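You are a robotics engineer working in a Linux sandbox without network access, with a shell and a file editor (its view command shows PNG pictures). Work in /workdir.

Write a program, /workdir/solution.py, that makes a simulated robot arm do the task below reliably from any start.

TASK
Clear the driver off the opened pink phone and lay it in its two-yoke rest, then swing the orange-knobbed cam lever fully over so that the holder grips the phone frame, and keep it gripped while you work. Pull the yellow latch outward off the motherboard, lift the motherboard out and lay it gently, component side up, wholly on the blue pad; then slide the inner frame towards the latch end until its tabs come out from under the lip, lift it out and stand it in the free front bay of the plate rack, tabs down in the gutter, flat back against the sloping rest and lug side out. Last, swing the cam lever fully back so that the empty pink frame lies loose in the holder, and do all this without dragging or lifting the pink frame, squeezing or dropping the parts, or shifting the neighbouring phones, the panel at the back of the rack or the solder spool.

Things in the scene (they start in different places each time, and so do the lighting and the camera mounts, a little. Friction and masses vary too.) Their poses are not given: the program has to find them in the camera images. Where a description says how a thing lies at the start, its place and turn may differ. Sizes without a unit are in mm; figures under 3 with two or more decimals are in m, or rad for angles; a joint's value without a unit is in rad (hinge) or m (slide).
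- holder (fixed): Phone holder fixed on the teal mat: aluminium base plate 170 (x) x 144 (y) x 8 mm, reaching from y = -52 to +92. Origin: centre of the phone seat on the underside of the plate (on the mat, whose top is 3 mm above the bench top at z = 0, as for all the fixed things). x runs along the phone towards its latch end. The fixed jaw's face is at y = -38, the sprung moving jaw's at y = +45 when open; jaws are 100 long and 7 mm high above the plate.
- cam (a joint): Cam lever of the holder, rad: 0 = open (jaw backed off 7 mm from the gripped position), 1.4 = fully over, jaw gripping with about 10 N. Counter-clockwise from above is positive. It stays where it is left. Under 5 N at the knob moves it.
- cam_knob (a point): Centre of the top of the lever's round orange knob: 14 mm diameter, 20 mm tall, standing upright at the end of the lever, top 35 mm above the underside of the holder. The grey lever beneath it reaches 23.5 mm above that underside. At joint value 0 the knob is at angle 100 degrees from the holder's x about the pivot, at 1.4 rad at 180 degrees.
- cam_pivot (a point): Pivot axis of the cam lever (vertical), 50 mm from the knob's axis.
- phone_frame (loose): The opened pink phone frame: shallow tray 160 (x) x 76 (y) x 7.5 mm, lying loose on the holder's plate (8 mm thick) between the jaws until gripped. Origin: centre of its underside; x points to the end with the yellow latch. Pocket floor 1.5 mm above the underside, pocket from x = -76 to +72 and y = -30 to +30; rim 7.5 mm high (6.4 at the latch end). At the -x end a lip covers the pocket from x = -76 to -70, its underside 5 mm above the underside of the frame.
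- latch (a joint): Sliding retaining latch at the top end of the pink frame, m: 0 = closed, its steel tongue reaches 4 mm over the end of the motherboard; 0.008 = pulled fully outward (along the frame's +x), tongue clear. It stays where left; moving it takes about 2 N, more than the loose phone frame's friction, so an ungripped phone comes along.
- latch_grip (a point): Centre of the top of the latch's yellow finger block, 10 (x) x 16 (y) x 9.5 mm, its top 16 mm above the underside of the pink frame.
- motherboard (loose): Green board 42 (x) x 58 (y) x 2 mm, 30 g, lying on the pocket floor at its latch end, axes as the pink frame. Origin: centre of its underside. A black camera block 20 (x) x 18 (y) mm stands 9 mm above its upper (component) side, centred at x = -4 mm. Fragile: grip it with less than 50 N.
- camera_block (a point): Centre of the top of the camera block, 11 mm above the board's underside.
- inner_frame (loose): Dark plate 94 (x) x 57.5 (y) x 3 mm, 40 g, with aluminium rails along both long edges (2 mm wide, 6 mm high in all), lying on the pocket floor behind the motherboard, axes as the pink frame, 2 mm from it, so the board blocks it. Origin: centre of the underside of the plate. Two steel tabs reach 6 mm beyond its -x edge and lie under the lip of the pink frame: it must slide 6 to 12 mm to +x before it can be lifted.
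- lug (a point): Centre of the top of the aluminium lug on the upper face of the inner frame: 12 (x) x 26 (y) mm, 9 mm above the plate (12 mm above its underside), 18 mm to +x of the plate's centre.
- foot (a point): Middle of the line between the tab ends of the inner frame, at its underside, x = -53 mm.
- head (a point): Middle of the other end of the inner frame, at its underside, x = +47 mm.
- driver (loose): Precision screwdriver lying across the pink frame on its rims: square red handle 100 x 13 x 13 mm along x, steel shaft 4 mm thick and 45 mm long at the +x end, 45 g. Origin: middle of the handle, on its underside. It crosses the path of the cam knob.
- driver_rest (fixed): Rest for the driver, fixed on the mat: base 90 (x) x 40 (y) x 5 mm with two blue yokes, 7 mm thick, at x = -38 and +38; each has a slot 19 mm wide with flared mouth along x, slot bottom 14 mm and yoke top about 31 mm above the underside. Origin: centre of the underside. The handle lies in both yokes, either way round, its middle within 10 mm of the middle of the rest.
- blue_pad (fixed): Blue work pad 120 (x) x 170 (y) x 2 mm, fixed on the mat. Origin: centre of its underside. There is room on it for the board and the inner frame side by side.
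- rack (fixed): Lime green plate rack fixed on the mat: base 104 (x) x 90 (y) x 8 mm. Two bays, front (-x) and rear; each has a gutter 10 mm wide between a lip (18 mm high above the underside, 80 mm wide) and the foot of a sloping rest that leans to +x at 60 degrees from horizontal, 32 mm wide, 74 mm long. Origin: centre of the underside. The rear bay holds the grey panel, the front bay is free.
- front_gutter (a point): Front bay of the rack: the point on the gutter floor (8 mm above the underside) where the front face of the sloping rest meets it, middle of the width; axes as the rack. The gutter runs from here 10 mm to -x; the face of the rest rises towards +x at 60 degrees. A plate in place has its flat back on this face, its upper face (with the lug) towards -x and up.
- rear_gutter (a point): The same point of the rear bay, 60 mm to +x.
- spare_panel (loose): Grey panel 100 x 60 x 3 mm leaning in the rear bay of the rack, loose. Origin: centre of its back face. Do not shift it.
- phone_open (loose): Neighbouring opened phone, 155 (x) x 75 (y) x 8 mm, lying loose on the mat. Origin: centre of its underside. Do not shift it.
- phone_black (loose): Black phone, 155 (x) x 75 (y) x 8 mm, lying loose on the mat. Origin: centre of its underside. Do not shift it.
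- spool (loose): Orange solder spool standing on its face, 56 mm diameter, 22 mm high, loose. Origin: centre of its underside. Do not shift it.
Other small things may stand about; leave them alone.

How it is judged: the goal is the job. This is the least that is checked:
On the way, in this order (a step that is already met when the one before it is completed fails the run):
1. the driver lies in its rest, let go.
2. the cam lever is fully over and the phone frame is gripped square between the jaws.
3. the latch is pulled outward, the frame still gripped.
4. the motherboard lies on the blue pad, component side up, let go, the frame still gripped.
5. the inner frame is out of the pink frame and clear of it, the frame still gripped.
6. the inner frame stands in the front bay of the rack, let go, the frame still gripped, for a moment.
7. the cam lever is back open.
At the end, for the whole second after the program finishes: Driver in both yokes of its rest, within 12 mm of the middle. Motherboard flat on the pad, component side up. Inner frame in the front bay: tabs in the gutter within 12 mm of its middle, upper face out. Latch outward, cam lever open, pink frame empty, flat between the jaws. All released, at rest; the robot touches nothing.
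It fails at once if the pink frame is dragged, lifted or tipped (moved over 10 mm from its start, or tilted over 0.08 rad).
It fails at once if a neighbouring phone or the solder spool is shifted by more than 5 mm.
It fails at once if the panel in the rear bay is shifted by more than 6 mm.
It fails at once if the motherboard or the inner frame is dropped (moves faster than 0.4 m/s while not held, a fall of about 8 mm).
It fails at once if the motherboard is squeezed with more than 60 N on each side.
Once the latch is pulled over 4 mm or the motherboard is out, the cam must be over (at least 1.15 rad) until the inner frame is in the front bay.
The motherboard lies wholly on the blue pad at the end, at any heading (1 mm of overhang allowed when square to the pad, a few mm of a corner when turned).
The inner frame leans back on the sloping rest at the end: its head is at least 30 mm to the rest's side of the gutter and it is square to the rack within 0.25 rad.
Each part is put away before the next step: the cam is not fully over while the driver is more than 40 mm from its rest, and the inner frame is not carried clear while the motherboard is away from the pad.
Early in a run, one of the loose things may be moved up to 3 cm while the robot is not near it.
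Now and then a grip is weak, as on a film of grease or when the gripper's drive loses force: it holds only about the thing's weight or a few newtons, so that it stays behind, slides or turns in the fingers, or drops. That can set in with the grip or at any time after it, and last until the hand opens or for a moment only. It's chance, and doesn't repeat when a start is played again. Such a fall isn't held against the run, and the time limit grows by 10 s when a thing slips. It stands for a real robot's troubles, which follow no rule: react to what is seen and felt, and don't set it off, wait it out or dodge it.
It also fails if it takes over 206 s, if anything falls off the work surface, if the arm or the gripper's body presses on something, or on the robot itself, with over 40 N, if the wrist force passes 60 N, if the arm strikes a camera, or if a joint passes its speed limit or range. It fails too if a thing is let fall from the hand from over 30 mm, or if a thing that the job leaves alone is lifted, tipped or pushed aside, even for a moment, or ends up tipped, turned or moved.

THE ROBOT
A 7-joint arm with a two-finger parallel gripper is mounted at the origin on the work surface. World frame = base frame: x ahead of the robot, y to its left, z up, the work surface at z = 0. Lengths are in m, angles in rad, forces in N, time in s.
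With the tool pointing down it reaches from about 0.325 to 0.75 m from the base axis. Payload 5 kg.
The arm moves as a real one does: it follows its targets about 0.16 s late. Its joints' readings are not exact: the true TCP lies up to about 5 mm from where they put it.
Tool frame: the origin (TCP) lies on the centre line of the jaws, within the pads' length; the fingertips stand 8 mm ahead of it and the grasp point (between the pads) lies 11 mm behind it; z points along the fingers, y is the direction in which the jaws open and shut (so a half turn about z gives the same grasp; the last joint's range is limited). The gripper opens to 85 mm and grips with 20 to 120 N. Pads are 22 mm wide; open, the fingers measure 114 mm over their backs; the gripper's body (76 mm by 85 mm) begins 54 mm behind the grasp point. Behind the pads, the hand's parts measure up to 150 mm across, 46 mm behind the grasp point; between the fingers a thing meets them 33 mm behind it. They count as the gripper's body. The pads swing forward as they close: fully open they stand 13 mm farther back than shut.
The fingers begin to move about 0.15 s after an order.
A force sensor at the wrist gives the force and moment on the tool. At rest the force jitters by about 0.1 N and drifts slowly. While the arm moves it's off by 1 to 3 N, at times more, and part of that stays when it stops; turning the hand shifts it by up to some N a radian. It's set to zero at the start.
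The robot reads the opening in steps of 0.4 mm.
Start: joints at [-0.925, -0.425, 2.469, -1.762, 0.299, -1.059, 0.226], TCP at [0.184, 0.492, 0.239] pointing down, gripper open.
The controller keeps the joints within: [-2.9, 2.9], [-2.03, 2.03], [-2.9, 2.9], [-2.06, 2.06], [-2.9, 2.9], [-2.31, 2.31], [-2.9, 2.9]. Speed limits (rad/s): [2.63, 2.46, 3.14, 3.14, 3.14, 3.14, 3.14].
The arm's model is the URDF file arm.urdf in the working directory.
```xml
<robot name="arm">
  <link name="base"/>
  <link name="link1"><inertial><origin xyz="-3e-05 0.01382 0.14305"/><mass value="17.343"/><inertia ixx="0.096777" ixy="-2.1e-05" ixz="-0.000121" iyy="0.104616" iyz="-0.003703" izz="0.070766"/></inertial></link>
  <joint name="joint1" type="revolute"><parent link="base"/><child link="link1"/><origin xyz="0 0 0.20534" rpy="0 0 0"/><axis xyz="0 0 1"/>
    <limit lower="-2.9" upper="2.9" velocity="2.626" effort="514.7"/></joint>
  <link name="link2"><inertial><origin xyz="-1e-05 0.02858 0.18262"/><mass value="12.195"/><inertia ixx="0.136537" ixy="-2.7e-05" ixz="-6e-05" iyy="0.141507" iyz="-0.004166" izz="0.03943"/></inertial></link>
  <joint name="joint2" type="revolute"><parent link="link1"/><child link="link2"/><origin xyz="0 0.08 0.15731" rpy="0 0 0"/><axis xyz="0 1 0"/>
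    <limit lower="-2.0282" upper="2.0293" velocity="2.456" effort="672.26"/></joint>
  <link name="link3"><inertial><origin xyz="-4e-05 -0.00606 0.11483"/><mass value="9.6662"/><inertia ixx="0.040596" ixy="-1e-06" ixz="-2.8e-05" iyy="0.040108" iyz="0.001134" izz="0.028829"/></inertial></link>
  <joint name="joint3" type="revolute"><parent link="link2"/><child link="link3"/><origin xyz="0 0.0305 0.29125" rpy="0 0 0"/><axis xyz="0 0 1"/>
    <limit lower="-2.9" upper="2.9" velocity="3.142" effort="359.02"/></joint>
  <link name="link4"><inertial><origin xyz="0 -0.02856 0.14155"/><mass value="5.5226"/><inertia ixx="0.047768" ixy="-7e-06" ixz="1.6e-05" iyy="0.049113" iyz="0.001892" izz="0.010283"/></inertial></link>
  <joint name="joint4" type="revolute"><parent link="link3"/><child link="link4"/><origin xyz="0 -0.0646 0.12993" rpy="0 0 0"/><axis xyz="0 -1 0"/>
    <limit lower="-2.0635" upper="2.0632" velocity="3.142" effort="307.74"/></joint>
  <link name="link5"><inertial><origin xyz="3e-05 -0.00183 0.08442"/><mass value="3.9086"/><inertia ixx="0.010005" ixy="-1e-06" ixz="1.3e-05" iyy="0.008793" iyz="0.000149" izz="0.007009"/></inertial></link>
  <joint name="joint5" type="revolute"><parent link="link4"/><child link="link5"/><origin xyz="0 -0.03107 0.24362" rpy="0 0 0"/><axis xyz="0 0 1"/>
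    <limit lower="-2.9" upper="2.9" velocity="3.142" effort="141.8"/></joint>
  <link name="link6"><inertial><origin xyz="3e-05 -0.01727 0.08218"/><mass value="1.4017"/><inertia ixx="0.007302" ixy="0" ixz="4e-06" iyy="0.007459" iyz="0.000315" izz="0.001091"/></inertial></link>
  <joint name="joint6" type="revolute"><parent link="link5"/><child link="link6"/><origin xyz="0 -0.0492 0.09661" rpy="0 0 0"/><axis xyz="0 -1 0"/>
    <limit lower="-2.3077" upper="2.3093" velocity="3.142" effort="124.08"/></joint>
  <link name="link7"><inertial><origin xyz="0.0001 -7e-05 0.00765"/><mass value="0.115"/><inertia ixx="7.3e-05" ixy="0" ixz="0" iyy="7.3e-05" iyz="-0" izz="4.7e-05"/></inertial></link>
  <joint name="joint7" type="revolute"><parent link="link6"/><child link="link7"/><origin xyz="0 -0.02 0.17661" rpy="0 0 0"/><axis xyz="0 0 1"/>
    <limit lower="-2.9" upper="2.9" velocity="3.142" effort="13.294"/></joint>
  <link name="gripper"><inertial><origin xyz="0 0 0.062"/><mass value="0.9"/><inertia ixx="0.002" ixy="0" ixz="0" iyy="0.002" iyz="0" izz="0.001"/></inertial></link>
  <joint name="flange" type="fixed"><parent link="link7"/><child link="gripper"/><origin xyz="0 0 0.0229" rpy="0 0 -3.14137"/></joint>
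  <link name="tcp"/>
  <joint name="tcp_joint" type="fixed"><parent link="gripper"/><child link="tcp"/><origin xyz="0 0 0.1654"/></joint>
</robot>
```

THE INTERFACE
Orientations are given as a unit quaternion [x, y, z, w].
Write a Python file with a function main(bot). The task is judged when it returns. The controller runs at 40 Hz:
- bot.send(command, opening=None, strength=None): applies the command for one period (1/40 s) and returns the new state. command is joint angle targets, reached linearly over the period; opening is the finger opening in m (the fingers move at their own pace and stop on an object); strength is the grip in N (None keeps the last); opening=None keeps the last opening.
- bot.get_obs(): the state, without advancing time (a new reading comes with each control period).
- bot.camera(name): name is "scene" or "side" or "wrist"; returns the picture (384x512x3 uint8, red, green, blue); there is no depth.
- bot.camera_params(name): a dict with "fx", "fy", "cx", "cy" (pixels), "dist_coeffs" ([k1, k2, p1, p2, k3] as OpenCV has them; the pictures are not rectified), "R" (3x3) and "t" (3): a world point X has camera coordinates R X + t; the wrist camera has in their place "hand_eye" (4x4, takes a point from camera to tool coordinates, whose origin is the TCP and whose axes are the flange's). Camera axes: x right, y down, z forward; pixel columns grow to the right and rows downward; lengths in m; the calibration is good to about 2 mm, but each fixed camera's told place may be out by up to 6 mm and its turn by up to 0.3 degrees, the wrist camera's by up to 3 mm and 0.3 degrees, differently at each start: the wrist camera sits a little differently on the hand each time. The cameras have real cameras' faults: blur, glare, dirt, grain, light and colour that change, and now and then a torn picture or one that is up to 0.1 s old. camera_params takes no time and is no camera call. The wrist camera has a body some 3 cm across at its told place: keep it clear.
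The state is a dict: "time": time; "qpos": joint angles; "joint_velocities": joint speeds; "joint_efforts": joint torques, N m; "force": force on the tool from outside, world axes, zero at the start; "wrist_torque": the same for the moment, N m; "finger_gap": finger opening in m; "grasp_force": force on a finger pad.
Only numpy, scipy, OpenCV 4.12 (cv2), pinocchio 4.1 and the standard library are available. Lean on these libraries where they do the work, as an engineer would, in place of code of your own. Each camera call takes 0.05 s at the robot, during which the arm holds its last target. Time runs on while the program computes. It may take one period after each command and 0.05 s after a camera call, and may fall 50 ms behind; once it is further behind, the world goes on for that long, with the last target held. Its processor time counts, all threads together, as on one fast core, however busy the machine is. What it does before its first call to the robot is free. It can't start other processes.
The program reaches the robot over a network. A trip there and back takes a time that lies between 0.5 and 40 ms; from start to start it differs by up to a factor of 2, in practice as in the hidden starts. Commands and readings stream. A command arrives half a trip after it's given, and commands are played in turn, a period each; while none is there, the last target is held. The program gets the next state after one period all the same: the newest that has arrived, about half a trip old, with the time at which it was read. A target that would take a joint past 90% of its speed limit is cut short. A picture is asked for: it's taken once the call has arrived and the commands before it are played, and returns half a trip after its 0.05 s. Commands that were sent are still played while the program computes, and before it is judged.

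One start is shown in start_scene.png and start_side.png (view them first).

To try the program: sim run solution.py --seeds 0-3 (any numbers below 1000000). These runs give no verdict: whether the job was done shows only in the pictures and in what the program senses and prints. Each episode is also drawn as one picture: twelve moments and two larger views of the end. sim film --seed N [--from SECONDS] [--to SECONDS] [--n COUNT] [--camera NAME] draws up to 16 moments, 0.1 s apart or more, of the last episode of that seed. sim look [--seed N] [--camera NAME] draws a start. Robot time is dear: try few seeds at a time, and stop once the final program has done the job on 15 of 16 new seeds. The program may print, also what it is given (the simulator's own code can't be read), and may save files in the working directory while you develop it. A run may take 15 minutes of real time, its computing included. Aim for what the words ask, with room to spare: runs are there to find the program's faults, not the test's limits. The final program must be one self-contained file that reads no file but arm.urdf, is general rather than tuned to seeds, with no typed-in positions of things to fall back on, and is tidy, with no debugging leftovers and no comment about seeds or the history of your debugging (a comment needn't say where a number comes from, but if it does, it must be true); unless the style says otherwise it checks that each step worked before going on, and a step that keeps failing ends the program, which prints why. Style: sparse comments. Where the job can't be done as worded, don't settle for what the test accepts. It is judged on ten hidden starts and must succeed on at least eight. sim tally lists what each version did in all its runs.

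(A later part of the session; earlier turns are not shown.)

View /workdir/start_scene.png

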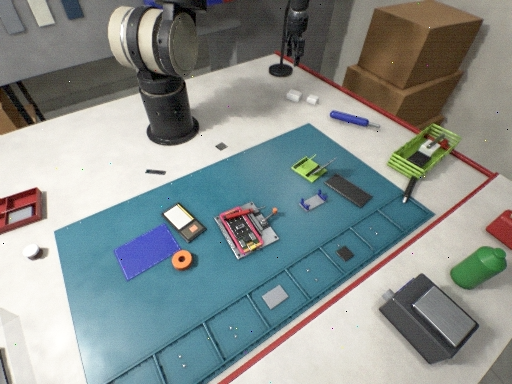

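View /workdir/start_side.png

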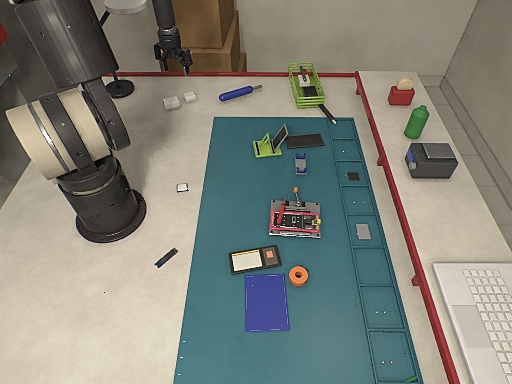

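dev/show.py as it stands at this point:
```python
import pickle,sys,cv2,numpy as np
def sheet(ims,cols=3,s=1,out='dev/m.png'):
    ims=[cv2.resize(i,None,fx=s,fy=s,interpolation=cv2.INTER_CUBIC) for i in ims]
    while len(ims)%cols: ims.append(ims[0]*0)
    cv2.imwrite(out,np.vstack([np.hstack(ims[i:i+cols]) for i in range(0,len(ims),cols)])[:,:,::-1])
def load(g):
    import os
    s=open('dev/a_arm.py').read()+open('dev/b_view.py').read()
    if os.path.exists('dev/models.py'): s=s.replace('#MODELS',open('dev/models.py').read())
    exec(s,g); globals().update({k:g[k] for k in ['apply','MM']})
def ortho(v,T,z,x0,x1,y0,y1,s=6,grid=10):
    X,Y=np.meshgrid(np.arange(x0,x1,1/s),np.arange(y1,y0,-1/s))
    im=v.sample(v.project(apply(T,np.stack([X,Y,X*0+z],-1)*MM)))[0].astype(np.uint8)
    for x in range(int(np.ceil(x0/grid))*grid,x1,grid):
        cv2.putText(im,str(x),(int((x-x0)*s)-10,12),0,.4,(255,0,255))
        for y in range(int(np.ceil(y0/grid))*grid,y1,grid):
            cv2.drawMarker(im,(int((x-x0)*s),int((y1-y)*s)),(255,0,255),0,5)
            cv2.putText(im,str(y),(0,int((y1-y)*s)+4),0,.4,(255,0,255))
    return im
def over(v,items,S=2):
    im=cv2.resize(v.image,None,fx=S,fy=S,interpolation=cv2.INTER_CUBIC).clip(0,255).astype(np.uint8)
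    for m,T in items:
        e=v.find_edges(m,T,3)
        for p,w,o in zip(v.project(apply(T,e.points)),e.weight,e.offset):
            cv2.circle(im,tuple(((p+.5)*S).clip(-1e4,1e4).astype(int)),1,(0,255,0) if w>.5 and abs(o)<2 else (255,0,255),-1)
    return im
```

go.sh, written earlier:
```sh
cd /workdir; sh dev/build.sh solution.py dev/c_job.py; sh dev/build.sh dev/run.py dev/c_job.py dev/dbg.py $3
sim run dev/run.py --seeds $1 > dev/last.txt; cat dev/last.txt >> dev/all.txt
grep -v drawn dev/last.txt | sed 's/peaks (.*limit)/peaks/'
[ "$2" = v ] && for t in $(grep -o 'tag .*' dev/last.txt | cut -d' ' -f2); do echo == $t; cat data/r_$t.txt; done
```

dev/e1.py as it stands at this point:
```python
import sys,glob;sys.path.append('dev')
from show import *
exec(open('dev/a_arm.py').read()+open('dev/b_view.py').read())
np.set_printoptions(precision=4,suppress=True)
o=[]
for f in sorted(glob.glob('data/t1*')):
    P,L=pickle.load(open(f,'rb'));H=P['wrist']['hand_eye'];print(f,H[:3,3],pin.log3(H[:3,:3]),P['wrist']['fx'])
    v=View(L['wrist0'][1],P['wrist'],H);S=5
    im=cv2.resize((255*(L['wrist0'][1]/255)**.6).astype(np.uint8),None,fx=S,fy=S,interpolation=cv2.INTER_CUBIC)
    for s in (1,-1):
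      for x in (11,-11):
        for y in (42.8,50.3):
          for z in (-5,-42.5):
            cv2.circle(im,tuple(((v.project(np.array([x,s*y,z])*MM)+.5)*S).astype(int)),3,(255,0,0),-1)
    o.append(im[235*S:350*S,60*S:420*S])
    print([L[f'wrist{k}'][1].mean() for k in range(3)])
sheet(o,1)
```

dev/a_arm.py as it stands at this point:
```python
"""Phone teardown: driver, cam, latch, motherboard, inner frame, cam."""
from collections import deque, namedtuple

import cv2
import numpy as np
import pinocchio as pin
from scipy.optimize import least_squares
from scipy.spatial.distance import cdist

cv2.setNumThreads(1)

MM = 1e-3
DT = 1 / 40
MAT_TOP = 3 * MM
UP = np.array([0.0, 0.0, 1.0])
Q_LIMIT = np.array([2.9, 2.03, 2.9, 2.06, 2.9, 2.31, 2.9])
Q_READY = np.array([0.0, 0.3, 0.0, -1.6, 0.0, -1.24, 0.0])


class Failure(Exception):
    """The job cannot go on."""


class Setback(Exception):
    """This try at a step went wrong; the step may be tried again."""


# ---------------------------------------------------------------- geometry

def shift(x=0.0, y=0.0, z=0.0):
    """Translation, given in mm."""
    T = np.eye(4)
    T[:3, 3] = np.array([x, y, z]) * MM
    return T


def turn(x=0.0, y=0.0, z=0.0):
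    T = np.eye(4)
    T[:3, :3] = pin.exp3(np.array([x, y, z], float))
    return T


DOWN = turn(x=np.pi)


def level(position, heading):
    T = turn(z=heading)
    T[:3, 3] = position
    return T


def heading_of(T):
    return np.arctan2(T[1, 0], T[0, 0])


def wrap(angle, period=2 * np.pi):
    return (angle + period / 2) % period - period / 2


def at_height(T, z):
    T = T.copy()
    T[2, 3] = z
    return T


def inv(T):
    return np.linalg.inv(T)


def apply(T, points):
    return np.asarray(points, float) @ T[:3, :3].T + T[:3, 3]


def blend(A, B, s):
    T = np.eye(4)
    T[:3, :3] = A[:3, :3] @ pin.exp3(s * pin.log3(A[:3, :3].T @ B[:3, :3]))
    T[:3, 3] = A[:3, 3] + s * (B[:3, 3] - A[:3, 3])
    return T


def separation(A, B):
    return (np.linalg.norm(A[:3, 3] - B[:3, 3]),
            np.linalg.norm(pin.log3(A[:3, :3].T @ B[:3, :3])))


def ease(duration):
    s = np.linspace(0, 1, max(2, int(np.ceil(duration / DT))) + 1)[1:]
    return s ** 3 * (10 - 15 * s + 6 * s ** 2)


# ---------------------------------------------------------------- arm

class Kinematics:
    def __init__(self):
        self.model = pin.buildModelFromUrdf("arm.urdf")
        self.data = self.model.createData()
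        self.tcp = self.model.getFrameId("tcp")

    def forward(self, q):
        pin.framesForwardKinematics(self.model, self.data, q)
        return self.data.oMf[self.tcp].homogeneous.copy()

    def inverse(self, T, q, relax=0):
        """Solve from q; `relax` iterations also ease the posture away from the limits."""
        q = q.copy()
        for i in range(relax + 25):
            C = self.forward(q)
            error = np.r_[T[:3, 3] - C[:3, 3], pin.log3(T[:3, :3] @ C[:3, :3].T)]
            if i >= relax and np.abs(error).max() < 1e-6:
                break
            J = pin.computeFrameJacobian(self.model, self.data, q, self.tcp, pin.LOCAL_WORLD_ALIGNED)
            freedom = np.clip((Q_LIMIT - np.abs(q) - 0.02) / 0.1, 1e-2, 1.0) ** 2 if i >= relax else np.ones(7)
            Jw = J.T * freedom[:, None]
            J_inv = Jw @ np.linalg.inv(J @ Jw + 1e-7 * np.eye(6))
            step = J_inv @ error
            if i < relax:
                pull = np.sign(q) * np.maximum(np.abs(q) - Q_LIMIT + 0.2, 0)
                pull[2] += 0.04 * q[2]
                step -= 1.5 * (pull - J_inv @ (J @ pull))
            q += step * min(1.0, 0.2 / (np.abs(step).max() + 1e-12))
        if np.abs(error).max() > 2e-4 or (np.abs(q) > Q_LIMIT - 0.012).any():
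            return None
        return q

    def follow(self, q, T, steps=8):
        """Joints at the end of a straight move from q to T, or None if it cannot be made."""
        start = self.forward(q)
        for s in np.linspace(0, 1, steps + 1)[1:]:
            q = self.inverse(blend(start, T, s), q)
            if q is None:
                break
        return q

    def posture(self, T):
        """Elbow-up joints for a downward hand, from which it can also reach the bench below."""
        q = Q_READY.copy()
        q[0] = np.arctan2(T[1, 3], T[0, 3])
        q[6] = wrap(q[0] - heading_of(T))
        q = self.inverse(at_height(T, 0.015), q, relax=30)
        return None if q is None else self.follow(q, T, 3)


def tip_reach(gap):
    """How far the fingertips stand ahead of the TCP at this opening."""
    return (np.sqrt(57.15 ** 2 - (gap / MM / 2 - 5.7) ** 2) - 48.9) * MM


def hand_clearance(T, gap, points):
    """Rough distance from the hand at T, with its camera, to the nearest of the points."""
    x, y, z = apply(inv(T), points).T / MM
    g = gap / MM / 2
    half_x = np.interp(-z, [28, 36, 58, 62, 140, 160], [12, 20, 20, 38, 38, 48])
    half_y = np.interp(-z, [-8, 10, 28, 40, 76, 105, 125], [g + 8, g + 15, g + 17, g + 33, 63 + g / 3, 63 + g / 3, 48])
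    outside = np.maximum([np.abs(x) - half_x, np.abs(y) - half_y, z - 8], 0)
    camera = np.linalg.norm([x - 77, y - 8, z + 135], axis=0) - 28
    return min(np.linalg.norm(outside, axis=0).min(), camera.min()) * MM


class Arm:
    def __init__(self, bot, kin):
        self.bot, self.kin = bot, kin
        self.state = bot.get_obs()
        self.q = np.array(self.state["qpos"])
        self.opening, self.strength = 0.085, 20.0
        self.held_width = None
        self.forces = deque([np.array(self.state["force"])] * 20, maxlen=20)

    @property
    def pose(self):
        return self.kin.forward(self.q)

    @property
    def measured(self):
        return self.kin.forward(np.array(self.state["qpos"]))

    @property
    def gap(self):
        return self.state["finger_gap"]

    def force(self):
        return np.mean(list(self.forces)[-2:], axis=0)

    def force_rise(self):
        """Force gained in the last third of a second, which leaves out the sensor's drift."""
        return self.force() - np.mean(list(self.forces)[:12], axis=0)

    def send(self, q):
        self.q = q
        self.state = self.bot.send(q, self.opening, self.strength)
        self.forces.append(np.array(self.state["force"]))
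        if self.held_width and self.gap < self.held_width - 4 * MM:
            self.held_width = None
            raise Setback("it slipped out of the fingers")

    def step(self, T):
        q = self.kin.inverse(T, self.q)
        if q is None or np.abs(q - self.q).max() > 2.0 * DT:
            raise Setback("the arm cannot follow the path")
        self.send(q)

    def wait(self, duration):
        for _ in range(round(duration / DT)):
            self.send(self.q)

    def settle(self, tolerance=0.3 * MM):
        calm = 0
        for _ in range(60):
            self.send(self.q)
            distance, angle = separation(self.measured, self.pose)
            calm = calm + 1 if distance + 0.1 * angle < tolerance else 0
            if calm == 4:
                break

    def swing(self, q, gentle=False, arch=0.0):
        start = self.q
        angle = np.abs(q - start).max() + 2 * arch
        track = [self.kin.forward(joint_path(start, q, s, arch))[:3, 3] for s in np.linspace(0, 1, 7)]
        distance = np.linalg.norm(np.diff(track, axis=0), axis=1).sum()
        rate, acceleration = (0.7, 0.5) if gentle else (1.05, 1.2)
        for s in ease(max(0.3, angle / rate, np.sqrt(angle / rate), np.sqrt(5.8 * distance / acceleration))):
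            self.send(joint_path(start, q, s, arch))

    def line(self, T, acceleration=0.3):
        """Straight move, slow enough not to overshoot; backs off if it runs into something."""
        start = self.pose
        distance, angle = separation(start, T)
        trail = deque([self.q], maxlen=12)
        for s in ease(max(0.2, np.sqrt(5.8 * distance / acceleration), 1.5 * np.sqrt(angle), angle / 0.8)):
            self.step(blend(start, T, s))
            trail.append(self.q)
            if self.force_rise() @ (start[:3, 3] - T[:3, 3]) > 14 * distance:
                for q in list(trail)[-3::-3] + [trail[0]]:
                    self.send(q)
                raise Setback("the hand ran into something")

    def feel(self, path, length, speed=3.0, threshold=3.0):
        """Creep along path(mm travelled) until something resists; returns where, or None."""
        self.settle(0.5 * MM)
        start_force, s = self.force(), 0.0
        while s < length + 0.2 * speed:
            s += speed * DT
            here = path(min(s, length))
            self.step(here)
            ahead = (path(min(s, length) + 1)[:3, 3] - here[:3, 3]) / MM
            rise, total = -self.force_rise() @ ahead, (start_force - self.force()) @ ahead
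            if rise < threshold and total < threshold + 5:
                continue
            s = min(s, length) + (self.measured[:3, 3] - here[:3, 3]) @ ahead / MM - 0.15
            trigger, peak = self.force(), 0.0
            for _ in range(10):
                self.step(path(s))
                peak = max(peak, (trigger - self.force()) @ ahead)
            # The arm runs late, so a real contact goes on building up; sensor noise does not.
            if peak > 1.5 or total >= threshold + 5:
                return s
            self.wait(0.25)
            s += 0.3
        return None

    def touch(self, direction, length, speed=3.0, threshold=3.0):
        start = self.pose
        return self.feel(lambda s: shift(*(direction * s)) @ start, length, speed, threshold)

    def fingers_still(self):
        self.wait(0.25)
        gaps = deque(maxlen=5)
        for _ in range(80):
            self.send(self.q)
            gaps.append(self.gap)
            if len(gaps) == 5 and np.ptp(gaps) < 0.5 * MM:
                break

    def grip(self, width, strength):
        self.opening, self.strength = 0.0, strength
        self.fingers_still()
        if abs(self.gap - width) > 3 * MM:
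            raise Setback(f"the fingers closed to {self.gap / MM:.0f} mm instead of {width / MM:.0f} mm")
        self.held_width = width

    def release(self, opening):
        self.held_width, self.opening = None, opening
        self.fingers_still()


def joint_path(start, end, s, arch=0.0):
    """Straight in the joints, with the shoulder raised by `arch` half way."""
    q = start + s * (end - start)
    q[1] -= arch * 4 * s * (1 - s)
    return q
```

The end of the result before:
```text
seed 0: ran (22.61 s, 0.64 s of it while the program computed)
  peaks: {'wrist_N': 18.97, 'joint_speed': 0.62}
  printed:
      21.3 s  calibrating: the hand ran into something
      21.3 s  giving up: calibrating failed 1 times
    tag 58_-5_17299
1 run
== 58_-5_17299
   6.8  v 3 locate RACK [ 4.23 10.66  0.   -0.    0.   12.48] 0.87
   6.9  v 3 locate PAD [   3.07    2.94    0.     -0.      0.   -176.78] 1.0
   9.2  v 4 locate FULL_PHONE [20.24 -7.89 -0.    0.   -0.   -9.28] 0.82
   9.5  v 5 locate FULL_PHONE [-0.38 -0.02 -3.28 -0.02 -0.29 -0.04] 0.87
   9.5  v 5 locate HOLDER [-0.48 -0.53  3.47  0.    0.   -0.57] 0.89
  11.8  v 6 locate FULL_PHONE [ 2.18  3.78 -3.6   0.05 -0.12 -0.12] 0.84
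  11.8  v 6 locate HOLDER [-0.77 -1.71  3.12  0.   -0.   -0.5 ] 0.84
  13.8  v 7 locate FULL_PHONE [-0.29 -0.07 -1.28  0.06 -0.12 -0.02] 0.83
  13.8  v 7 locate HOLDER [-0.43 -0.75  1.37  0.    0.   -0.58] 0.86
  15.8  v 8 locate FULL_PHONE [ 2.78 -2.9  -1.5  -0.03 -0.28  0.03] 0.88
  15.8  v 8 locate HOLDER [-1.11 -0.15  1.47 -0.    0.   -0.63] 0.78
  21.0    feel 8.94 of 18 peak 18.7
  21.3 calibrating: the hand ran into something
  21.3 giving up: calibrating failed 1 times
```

```bash
cd /workdir; cat > dev/tr.py <<'E'
import sys,glob;sys.path.append('dev')
from show import *
load(globals())
np.set_printoptions(precision=2,suppress=True,linewidth=170)
log,views=pickle.load(open(glob.glob(f'data/r_*{sys.argv[1]}.pk')[0],'rb'));kin=Kinematics()
if sys.argv[2]=='v':
    o=[]
    for i in (map(int,sys.argv[3:]) if sys.argv[3:] else range(len(views))):
        t,im,p,c,u,f=views[i];v=View(im,p,c,u);v.image=im.astype(np.float32);x=over(v,f,1.25 if sys.argv[3:] else .75);cv2.putText(x,f"{i} {t:.1f}",(5,20),0,.6,(255,0,0),2);o.append(x)
    sheet(o,3 if sys.argv[3:] else 5)
else:
    a,b=map(float,sys.argv[2:4]);n=int(sys.argv[4]) if sys.argv[4:] else 1
    for q,s,op,st in [l for l in log if a<=l[1]['time']<=b][::n]:
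        M=kin.forward(s['qpos'])[:3,3]*1e3
        print(f"{s['time']:.2f}",M,kin.forward(q)[:3,3]*1e3-M,s['force'],round(s['finger_gap']*1e3,1),round(s['grasp_force'],1))
E
python3 dev/tr.py 17299 20.55 21.4
```

```text
20.55 [674.62 -16.19  19.53] [-0.01 -0.08 -0.63] [-1.42  0.04 -0.25] 11.9 0.0
20.57 [674.62 -16.18  19.42] [-0.   -0.09 -0.62] [-1.35  0.16 -0.1 ] 11.9 0.0
20.60 [674.62 -16.18  19.32] [-0.   -0.09 -0.62] [-1.25  0.2  -0.11] 11.9 0.0
20.62 [674.61 -16.17  19.22] [-0.   -0.1  -0.62] [-1.34  0.22 -0.34] 11.9 0.0
20.65 [674.61 -16.17  19.12] [-0.   -0.1  -0.62] [-1.29  0.2  -0.24] 11.9 0.0
20.68 [674.61 -16.19  19.02] [ 0.   -0.09 -0.62] [-1.29  0.24 -0.38] 11.9 0.0
20.70 [674.61 -16.2   18.94] [-0.   -0.07 -0.64] [-2.34  1.52  5.61] 11.9 3.1
20.73 [674.62 -16.21  18.91] [-0.   -0.06 -0.71] [-3.29  3.35 13.21] 11.9 6.8
20.75 [674.62 -16.22  18.9 ] [-0.   -0.05  0.16] [-3.28  4.14 17.01] 11.9 8.5
20.77 [674.63 -16.22  18.9 ] [-0.02 -0.05  0.16] [-4.21  4.06 17.52] 11.9 8.8
20.80 [674.63 -16.22  18.9 ] [-0.02 -0.05  0.16] [-4.33  4.06 17.87] 11.9 9.0
20.82 [674.63 -16.22  18.9 ] [-0.02 -0.06  0.17] [-4.38  4.06 17.99] 11.9 9.1
20.85 [674.63 -16.22  18.9 ] [-0.01 -0.05  0.17] [-4.41  4.06 17.96] 11.9 9.0
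20.88 [674.63 -16.22  18.9 ] [-0.02 -0.05  0.16] [-4.34  4.04 17.9 ] 11.9 9.0
20.90 [674.63 -16.22  18.9 ] [-0.02 -0.06  0.16] [-4.33  4.11 17.83] 11.9 9.0
20.93 [674.63 -16.22  18.9 ] [-0.02 -0.06  0.16] [-4.4   4.11 17.35] 11.9 8.8
20.95 [674.63 -16.22  18.9 ] [-0.02 -0.06  0.16] [-4.33  4.09 16.7 ] 11.9 8.4
20.98 [674.63 -16.22  18.9 ] [-0.02 -0.05  0.16] [-4.31  3.94 15.89] 11.9 8.0
21.00 [674.63 -16.22  18.91] [-0.02 -0.06  0.17] [-4.39  3.88 15.59] 11.9 7.8
21.02 [674.63 -16.22  18.91] [-0.02 -0.06  0.28] [-4.35  3.99 15.52] 11.9 7.8
21.05 [674.63 -16.22  18.91] [-0.02 -0.06  0.55] [-4.33  3.89 15.54] 11.9 7.8
21.07 [674.63 -16.22  18.91] [-0.02 -0.06  1.04] [-4.27  3.93 15.42] 11.9 7.8
21.10 [674.63 -16.22  18.91] [-0.02 -0.05  1.78] [-4.35  3.92 14.99] 11.9 7.5
21.12 [674.63 -16.22  18.92] [-0.02 -0.05  2.8 ] [-4.3   3.66 12.5 ] 11.9 6.3
21.15 [674.63 -16.22  18.94] [-0.02 -0.06  4.1 ] [-3.69  2.77  7.29] 11.9 3.7
21.18 [674.66 -16.23  19.  ] [-0.05 -0.04  5.66] [-1.47  0.18 -0.07] 11.9 0.0
21.20 [674.65 -16.25  19.14] [-0.04 -0.03  7.41] [-1.29  0.29  0.07] 11.9 0.0
21.23 [674.46 -16.27  19.39] [0.15 0.   3.65] [-0.89  0.3  -0.1 ] 11.9 0.0
21.25 [674.12 -16.34  19.81] [0.49 0.07 0.13] [-1.18  0.22 -0.12] 11.9 0.0
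21.27 [673.83 -16.41  20.38] [ 0.78  0.14 -1.31] [-1.91  0.68 -0.14] 11.9 0.0
21.30 [673.86 -16.44  20.98] [ 0.76  0.17 -1.92] [-2.56  0.94 -0.27] 11.9 0.0
```

```bash
cd /workdir; python3 - <<'E'
s=open('dev/a_arm.py').read()
a=s.index("            s = min(s, length) + (self.measured");b=s.index("        return None\n\n    def touch")
s=s[:a]+'''            s = min(s, length) + (self.measured[:3, 3] - here[:3, 3]) @ ahead / MM
            trigger, peak = self.force(), 0.0
            for back in [1.2] * 4 + [0.3] * 10:
                self.step(path(s - back))
                peak = max(peak, (trigger - self.force()) @ ahead)
            self.forces.extend([self.force()] * 20)
            # The arm runs late, so a real contact goes on building up; sensor noise does not.
            if peak > 1.5 or total >= threshold + 5 or abs(s - last_alarm) < 0.4:
                return s
            last_alarm = s
'''+s[b:]
s=s.replace("start_force, s = self.force(), 0.0","start_force, s, last_alarm = self.force(), 0.0, -np.inf")
open('dev/a_arm.py','w').write(s)
E
sh dev/go.sh 0 v
```

```text
seed 0: ran (31.5 s, 1.06 s of it while the program computed)
  peaks: {'wrist_N': 26.99, 'joint_speed': 0.62}
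  printed:
      30.2 s  driver: the hand ran into something
      30.2 s  giving up: driver failed 1 times
    tag 60_-7_34969
1 run
== 60_-7_34969
   6.9  v 3 locate RACK [ 4.23 10.66  0.   -0.    0.   12.48] 0.87
   7.0  v 3 locate PAD [   3.07    2.94    0.     -0.      0.   -176.78] 1.0
   9.4  v 4 locate FULL_PHONE [20.27 -7.88 -0.    0.   -0.   -9.27] 0.82
   9.7  v 5 locate FULL_PHONE [-0.4  -0.07 -3.29 -0.02 -0.29 -0.05] 0.86
   9.8  v 5 locate HOLDER [-0.47 -0.54  3.54  0.    0.   -0.58] 0.9
  12.1  v 6 locate FULL_PHONE [ 2.19  3.74 -3.52  0.06 -0.14 -0.15] 0.84
  12.1  v 6 locate HOLDER [-0.79 -1.69  3.03  0.    0.   -0.49] 0.85
  14.1  v 7 locate FULL_PHONE [-0.34 -0.1  -1.38  0.05 -0.08 -0.05] 0.8
  14.1  v 7 locate HOLDER [-0.37 -0.74  1.45  0.    0.   -0.55] 0.84
  16.1  v 8 locate FULL_PHONE [ 2.72 -2.93 -1.56 -0.05 -0.23 -0.  ] 0.89
  16.1  v 8 locate HOLDER [-1.08 -0.16  1.48 -0.    0.   -0.62] 0.77
  21.4    feel 9.06 of 18 peak 17.4
  22.1 cal [ 3.01 -0.91 -1.2  -0.34 -0.05  0.18] 347.7 [602.31 -70.14   2.99   0.09  -0.19 -10.1 ] rack [525.23 312.66   3.    -0.     0.    12.48]
  24.6  v 9 locate REST [  4.69   3.7    1.54   0.     0.   -89.28] 0.83
  27.0  v 10 locate DRIVER [ 2.8  12.03  0.   -0.    0.   -2.46] 0.75
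  29.7    grip 11.5 51.4 [-0.88  1.27 17.42] 19.8
  30.2 driver: the hand ran into something
  30.2 giving up: driver failed 1 times
```

```bash
cd /workdir; python3 dev/tr.py 34969 20.95 21.5; echo; python3 dev/tr.py 34969 28.8 30.3
```

```text
20.95 [674.62 -16.23  19.32] [-0.   -0.1  -0.62] [-1.85  0.29 -0.13] 11.9 0.0
20.98 [674.62 -16.22  19.22] [-0.   -0.1  -0.62] [-1.63  0.22 -0.24] 11.9 0.0
21.00 [674.62 -16.22  19.12] [-0.   -0.1  -0.62] [-1.92  0.27 -0.02] 11.9 0.0
21.02 [674.62 -16.24  19.03] [ 0.   -0.09 -0.63] [-1.85  0.44 -0.05] 11.9 0.0
21.05 [674.62 -16.25  18.94] [-0.   -0.07 -0.64] [-2.83  1.24  5.91] 11.9 3.1
21.07 [674.62 -16.26  18.91] [-0.   -0.06  1.23] [-3.33  2.84 13.32] 11.9 6.8
21.10 [674.62 -16.27  18.9 ] [-0.   -0.05  1.24] [-3.46  3.99 16.85] 11.9 8.4
21.12 [674.62 -16.27  18.9 ] [-0.   -0.05  1.24] [-3.49  4.01 16.53] 11.9 8.3
21.15 [674.62 -16.27  18.91] [-0.   -0.06  1.23] [-3.31  3.88 14.29] 11.9 7.2
21.18 [674.62 -16.27  18.93] [-0.   -0.06  0.31] [-3.37  3.28  8.88] 11.9 4.4
21.20 [674.63 -16.27  18.97] [-0.02 -0.06  0.28] [-2.74  2.44  3.15] 11.9 1.5
21.23 [674.65 -16.29  19.  ] [-0.03 -0.03  0.24] [-1.55  0.21  0.1 ] 11.9 0.0
21.25 [674.65 -16.29  19.01] [-0.04 -0.04  0.24] [-1.66  0.32  0.15] 11.9 0.0
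21.27 [674.65 -16.29  19.  ] [-0.03 -0.03  0.24] [-1.77  0.4   0.1 ] 11.9 0.0
21.30 [674.65 -16.29  19.  ] [-0.04 -0.04  0.24] [-1.8   0.52  0.1 ] 11.9 0.0
21.32 [674.65 -16.29  19.  ] [-0.03 -0.04  0.24] [-1.76  0.33 -0.05] 11.9 0.0
21.35 [674.65 -16.29  19.01] [-0.03 -0.04  0.24] [-1.84  0.31  0.11] 11.9 0.0
21.38 [674.65 -16.29  19.  ] [-0.03 -0.04  0.24] [-1.85  0.38  0.25] 11.9 0.0
21.40 [674.65 -16.29  19.01] [-0.04 -0.04  0.24] [-1.78  0.46  0.15] 11.9 0.0
21.43 [674.65 -16.29  19.  ] [-0.03 -0.04  0.25] [-1.74  0.46  0.08] 11.9 0.0
21.45 [674.65 -16.29  19.  ] [-0.04 -0.04  0.36] [-1.73  0.38  0.12] 11.9 0.0
21.48 [674.65 -16.29  19.  ] [-0.03 -0.04  0.63] [-1.84  0.46  0.15] 11.9 0.0
21.50 [674.65 -16.29  19.  ] [-0.03 -0.04  1.12] [-1.85  0.43  0.07] 11.9 0.0

28.82 [565.65 -42.61  29.31] [-0.22  0.02 -0.41] [-1.16  0.48 -0.23] 25.9 0.0
28.84 [565.65 -42.61  29.31] [-0.23  0.02 -0.41] [-1.16  0.64 -0.17] 25.9 0.0
28.87 [565.65 -42.61  29.31] [-0.23  0.02 -0.4 ] [-1.17  0.65 -0.05] 25.9 0.0
28.89 [565.65 -42.61  29.31] [-0.23  0.02 -0.4 ] [-1.11  0.5  -0.08] 25.9 0.0
28.92 [565.65 -42.61  29.3 ] [-0.23  0.02 -0.4 ] [-1.25  0.46 -0.14] 25.9 0.0
28.94 [565.66 -42.61  29.3 ] [-0.23  0.02 -0.4 ] [-1.13  0.56 -0.05] 25.9 0.0
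28.97 [565.66 -42.61  29.3 ] [-0.23  0.02 -0.4 ] [-1.12  0.55 -0.07] 25.9 0.0
28.99 [565.66 -42.61  29.3 ] [-0.23  0.02 -0.4 ] [-1.15  0.49 -0.04] 25.9 0.0
29.02 [565.66 -42.61  29.3 ] [-0.23  0.02 -0.4 ] [-1.12  0.59  0.03] 25.9 0.0
29.04 [565.66 -42.61  29.3 ] [-0.23  0.02 -0.4 ] [-1.2   0.56 -0.14] 25.9 0.0
29.07 [565.66 -42.61  29.3 ] [-0.23  0.03 -0.4 ] [-1.22  0.43 -0.06] 25.9 0.0
29.09 [565.65 -42.61  29.3 ] [-0.23  0.03 -0.4 ] [-1.22  0.52 -0.16] 25.9 0.0
29.12 [565.65 -42.61  29.29] [-0.23  0.03 -0.39] [-1.11  0.51 -0.11] 25.9 0.0
29.14 [565.64 -42.61  29.28] [-0.22  0.03 -0.38] [-1.08  0.43 -0.06] 25.9 0.0
29.17 [565.63 -42.61  29.26] [-0.21  0.03 -0.36] [-1.14  0.36 -0.14] 25.9 0.0
29.19 [565.62 -42.61  29.24] [-0.2   0.03 -0.34] [-1.27  0.35 -0.05] 25.9 0.0
29.22 [565.6  -42.61  29.21] [-0.17  0.03 -0.3 ] [-1.16  0.35 -0.29] 25.9 0.0
29.24 [565.58 -42.61  29.17] [-0.16  0.03 -0.27] [-1.25  0.33 -0.2 ] 25.9 0.0
29.27 [565.55 -42.61  29.13] [-0.13  0.03 -0.23] [-1.19  0.39 -0.12] 25.9 0.0
29.29 [565.53 -42.62  29.09] [-0.11  0.03 -0.19] [-1.25  0.32 -0.21] 25.9 0.0
29.32 [565.5  -42.61  29.05] [-0.08  0.03 -0.15] [-1.27  0.4  -0.04] 25.9 0.0
29.34 [565.48 -42.61  29.02] [-0.06  0.03 -0.11] [-1.24  0.54 -0.03] 25.9 0.0
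29.37 [565.46 -42.61  28.98] [-0.04  0.03 -0.08] [-1.24  0.36 -0.06] 25.9 0.0
29.39 [565.45 -42.61  28.96] [-0.02  0.02 -0.05] [-1.37  0.48 -0.31] 25.9 0.0
29.42 [565.43 -42.61  28.93] [-0.01  0.03 -0.03] [-1.21  0.36 -0.09] 25.9 0.0
29.44 [565.42 -42.61  28.92] [ 0.    0.03 -0.01] [-1.28  0.43 -0.26] 25.9 0.0
29.47 [565.41 -42.61  28.9 ] [0.01 0.03 0.  ] [-1.23  0.47 -0.12] 25.9 0.0
29.49 [565.41 -42.61  28.9 ] [0.01 0.03 0.01] [-1.25  0.47 -0.18] 25.9 0.0
29.52 [565.41 -42.61  28.89] [0.01 0.02 0.01] [-1.3   0.48 -0.17] 25.9 0.0
29.54 [565.41 -42.61  28.89] [0.01 0.03 0.01] [-1.26  0.44 -0.3 ] 24.7 0.0
29.57 [565.41 -42.61  28.89] [0.01 0.03 0.01] [-1.28  0.3  -0.32] 21.1 0.0
29.59 [565.41 -42.61  28.89] [0.02 0.03 0.01] [-1.32  0.39 -0.28] 17.5 0.0
29.62 [565.42 -42.62  28.9 ] [0.   0.03 0.01] [-0.01  0.13 -0.1 ] 13.9 0.8
29.64 [565.48 -42.64  28.98] [-0.06  0.05 -0.07] [-3.78  1.76 15.57] 11.5 51.9
29.67 [565.48 -42.66  28.96] [-0.05  0.07 -0.06] [-2.06  3.22 19.48] 11.5 51.7
29.69 [565.48 -42.65  28.97] [-0.06  0.07 -0.07] [-2.28  2.7  17.79] 11.5 51.5
29.72 [565.48 -42.64  28.97] [-0.05  0.06 -0.07] [-2.29  1.78 17.3 ] 11.5 51.4
29.74 [565.48 -42.64  28.98] [-0.05  0.05 -0.07] [-2.    1.61 17.22] 11.5 51.4
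29.77 [565.47 -42.64  28.98] [-0.05  0.06 -0.07] [-1.97  1.71 16.69] 11.5 51.4
29.79 [565.47 -42.64  28.98] [-0.05  0.05 -0.04] [-1.97  1.9  16.43] 11.5 51.4
29.82 [565.47 -42.64  28.98] [-0.05  0.05  0.05] [-1.92  1.88 16.46] 11.5 51.3
29.84 [565.47 -42.64  28.98] [-0.05  0.05  0.2 ] [-1.86  1.49 16.44] 11.5 51.3
29.87 [565.47 -42.64  28.98] [-0.05  0.05  0.44] [-1.9   1.6  16.43] 11.5 51.3
29.89 [565.47 -42.64  28.98] [-0.05  0.05  0.76] [-1.85  1.6  16.42] 11.5 51.3
29.92 [565.47 -42.64  28.98] [-0.05  0.05  1.16] [-1.88  1.65 16.21] 11.5 51.3
29.94 [565.48 -42.64  29.  ] [-0.05  0.05  1.64] [-1.96  1.49 14.53] 11.5 51.1
29.97 [565.48 -42.64  29.02] [-0.06  0.05  2.2 ] [-2.22  1.27 11.06] 11.5 50.7
29.99 [565.5  -42.64  29.06] [-0.07  0.05  2.8 ] [-2.04  0.56  4.66] 11.5 49.9
30.02 [565.53 -42.63  29.13] [-0.1   0.04  3.43] [-1.11  0.44 -1.15] 11.5 49.2
30.04 [565.5  -42.64  29.27] [-0.07  0.05  4.05] [-0.92  0.05 -0.84] 11.5 49.2
30.07 [565.32 -42.66  29.46] [0.1  0.07 4.64] [-1.02  0.09 -1.06] 11.5 49.2
30.09 [565.06 -42.68  29.74] [0.36 0.1  2.83] [-1.26  0.06 -0.8 ] 11.5 49.2
30.12 [564.8  -42.71  30.12] [0.62 0.13 0.52] [-1.65  0.23 -0.47] 11.5 49.2
30.14 [564.66 -42.74  30.58] [ 0.76  0.16 -1.16] [-1.65  0.35 -0.1 ] 11.5 49.2
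30.17 [564.74 -42.76  31.03] [ 0.68  0.17 -2.09] [-1.34  0.29 -0.38] 11.5 49.2
30.19 [564.96 -42.76  31.4 ] [ 0.46  0.17 -2.46] [-1.28  0.24 -0.38] 11.5 49.2
```

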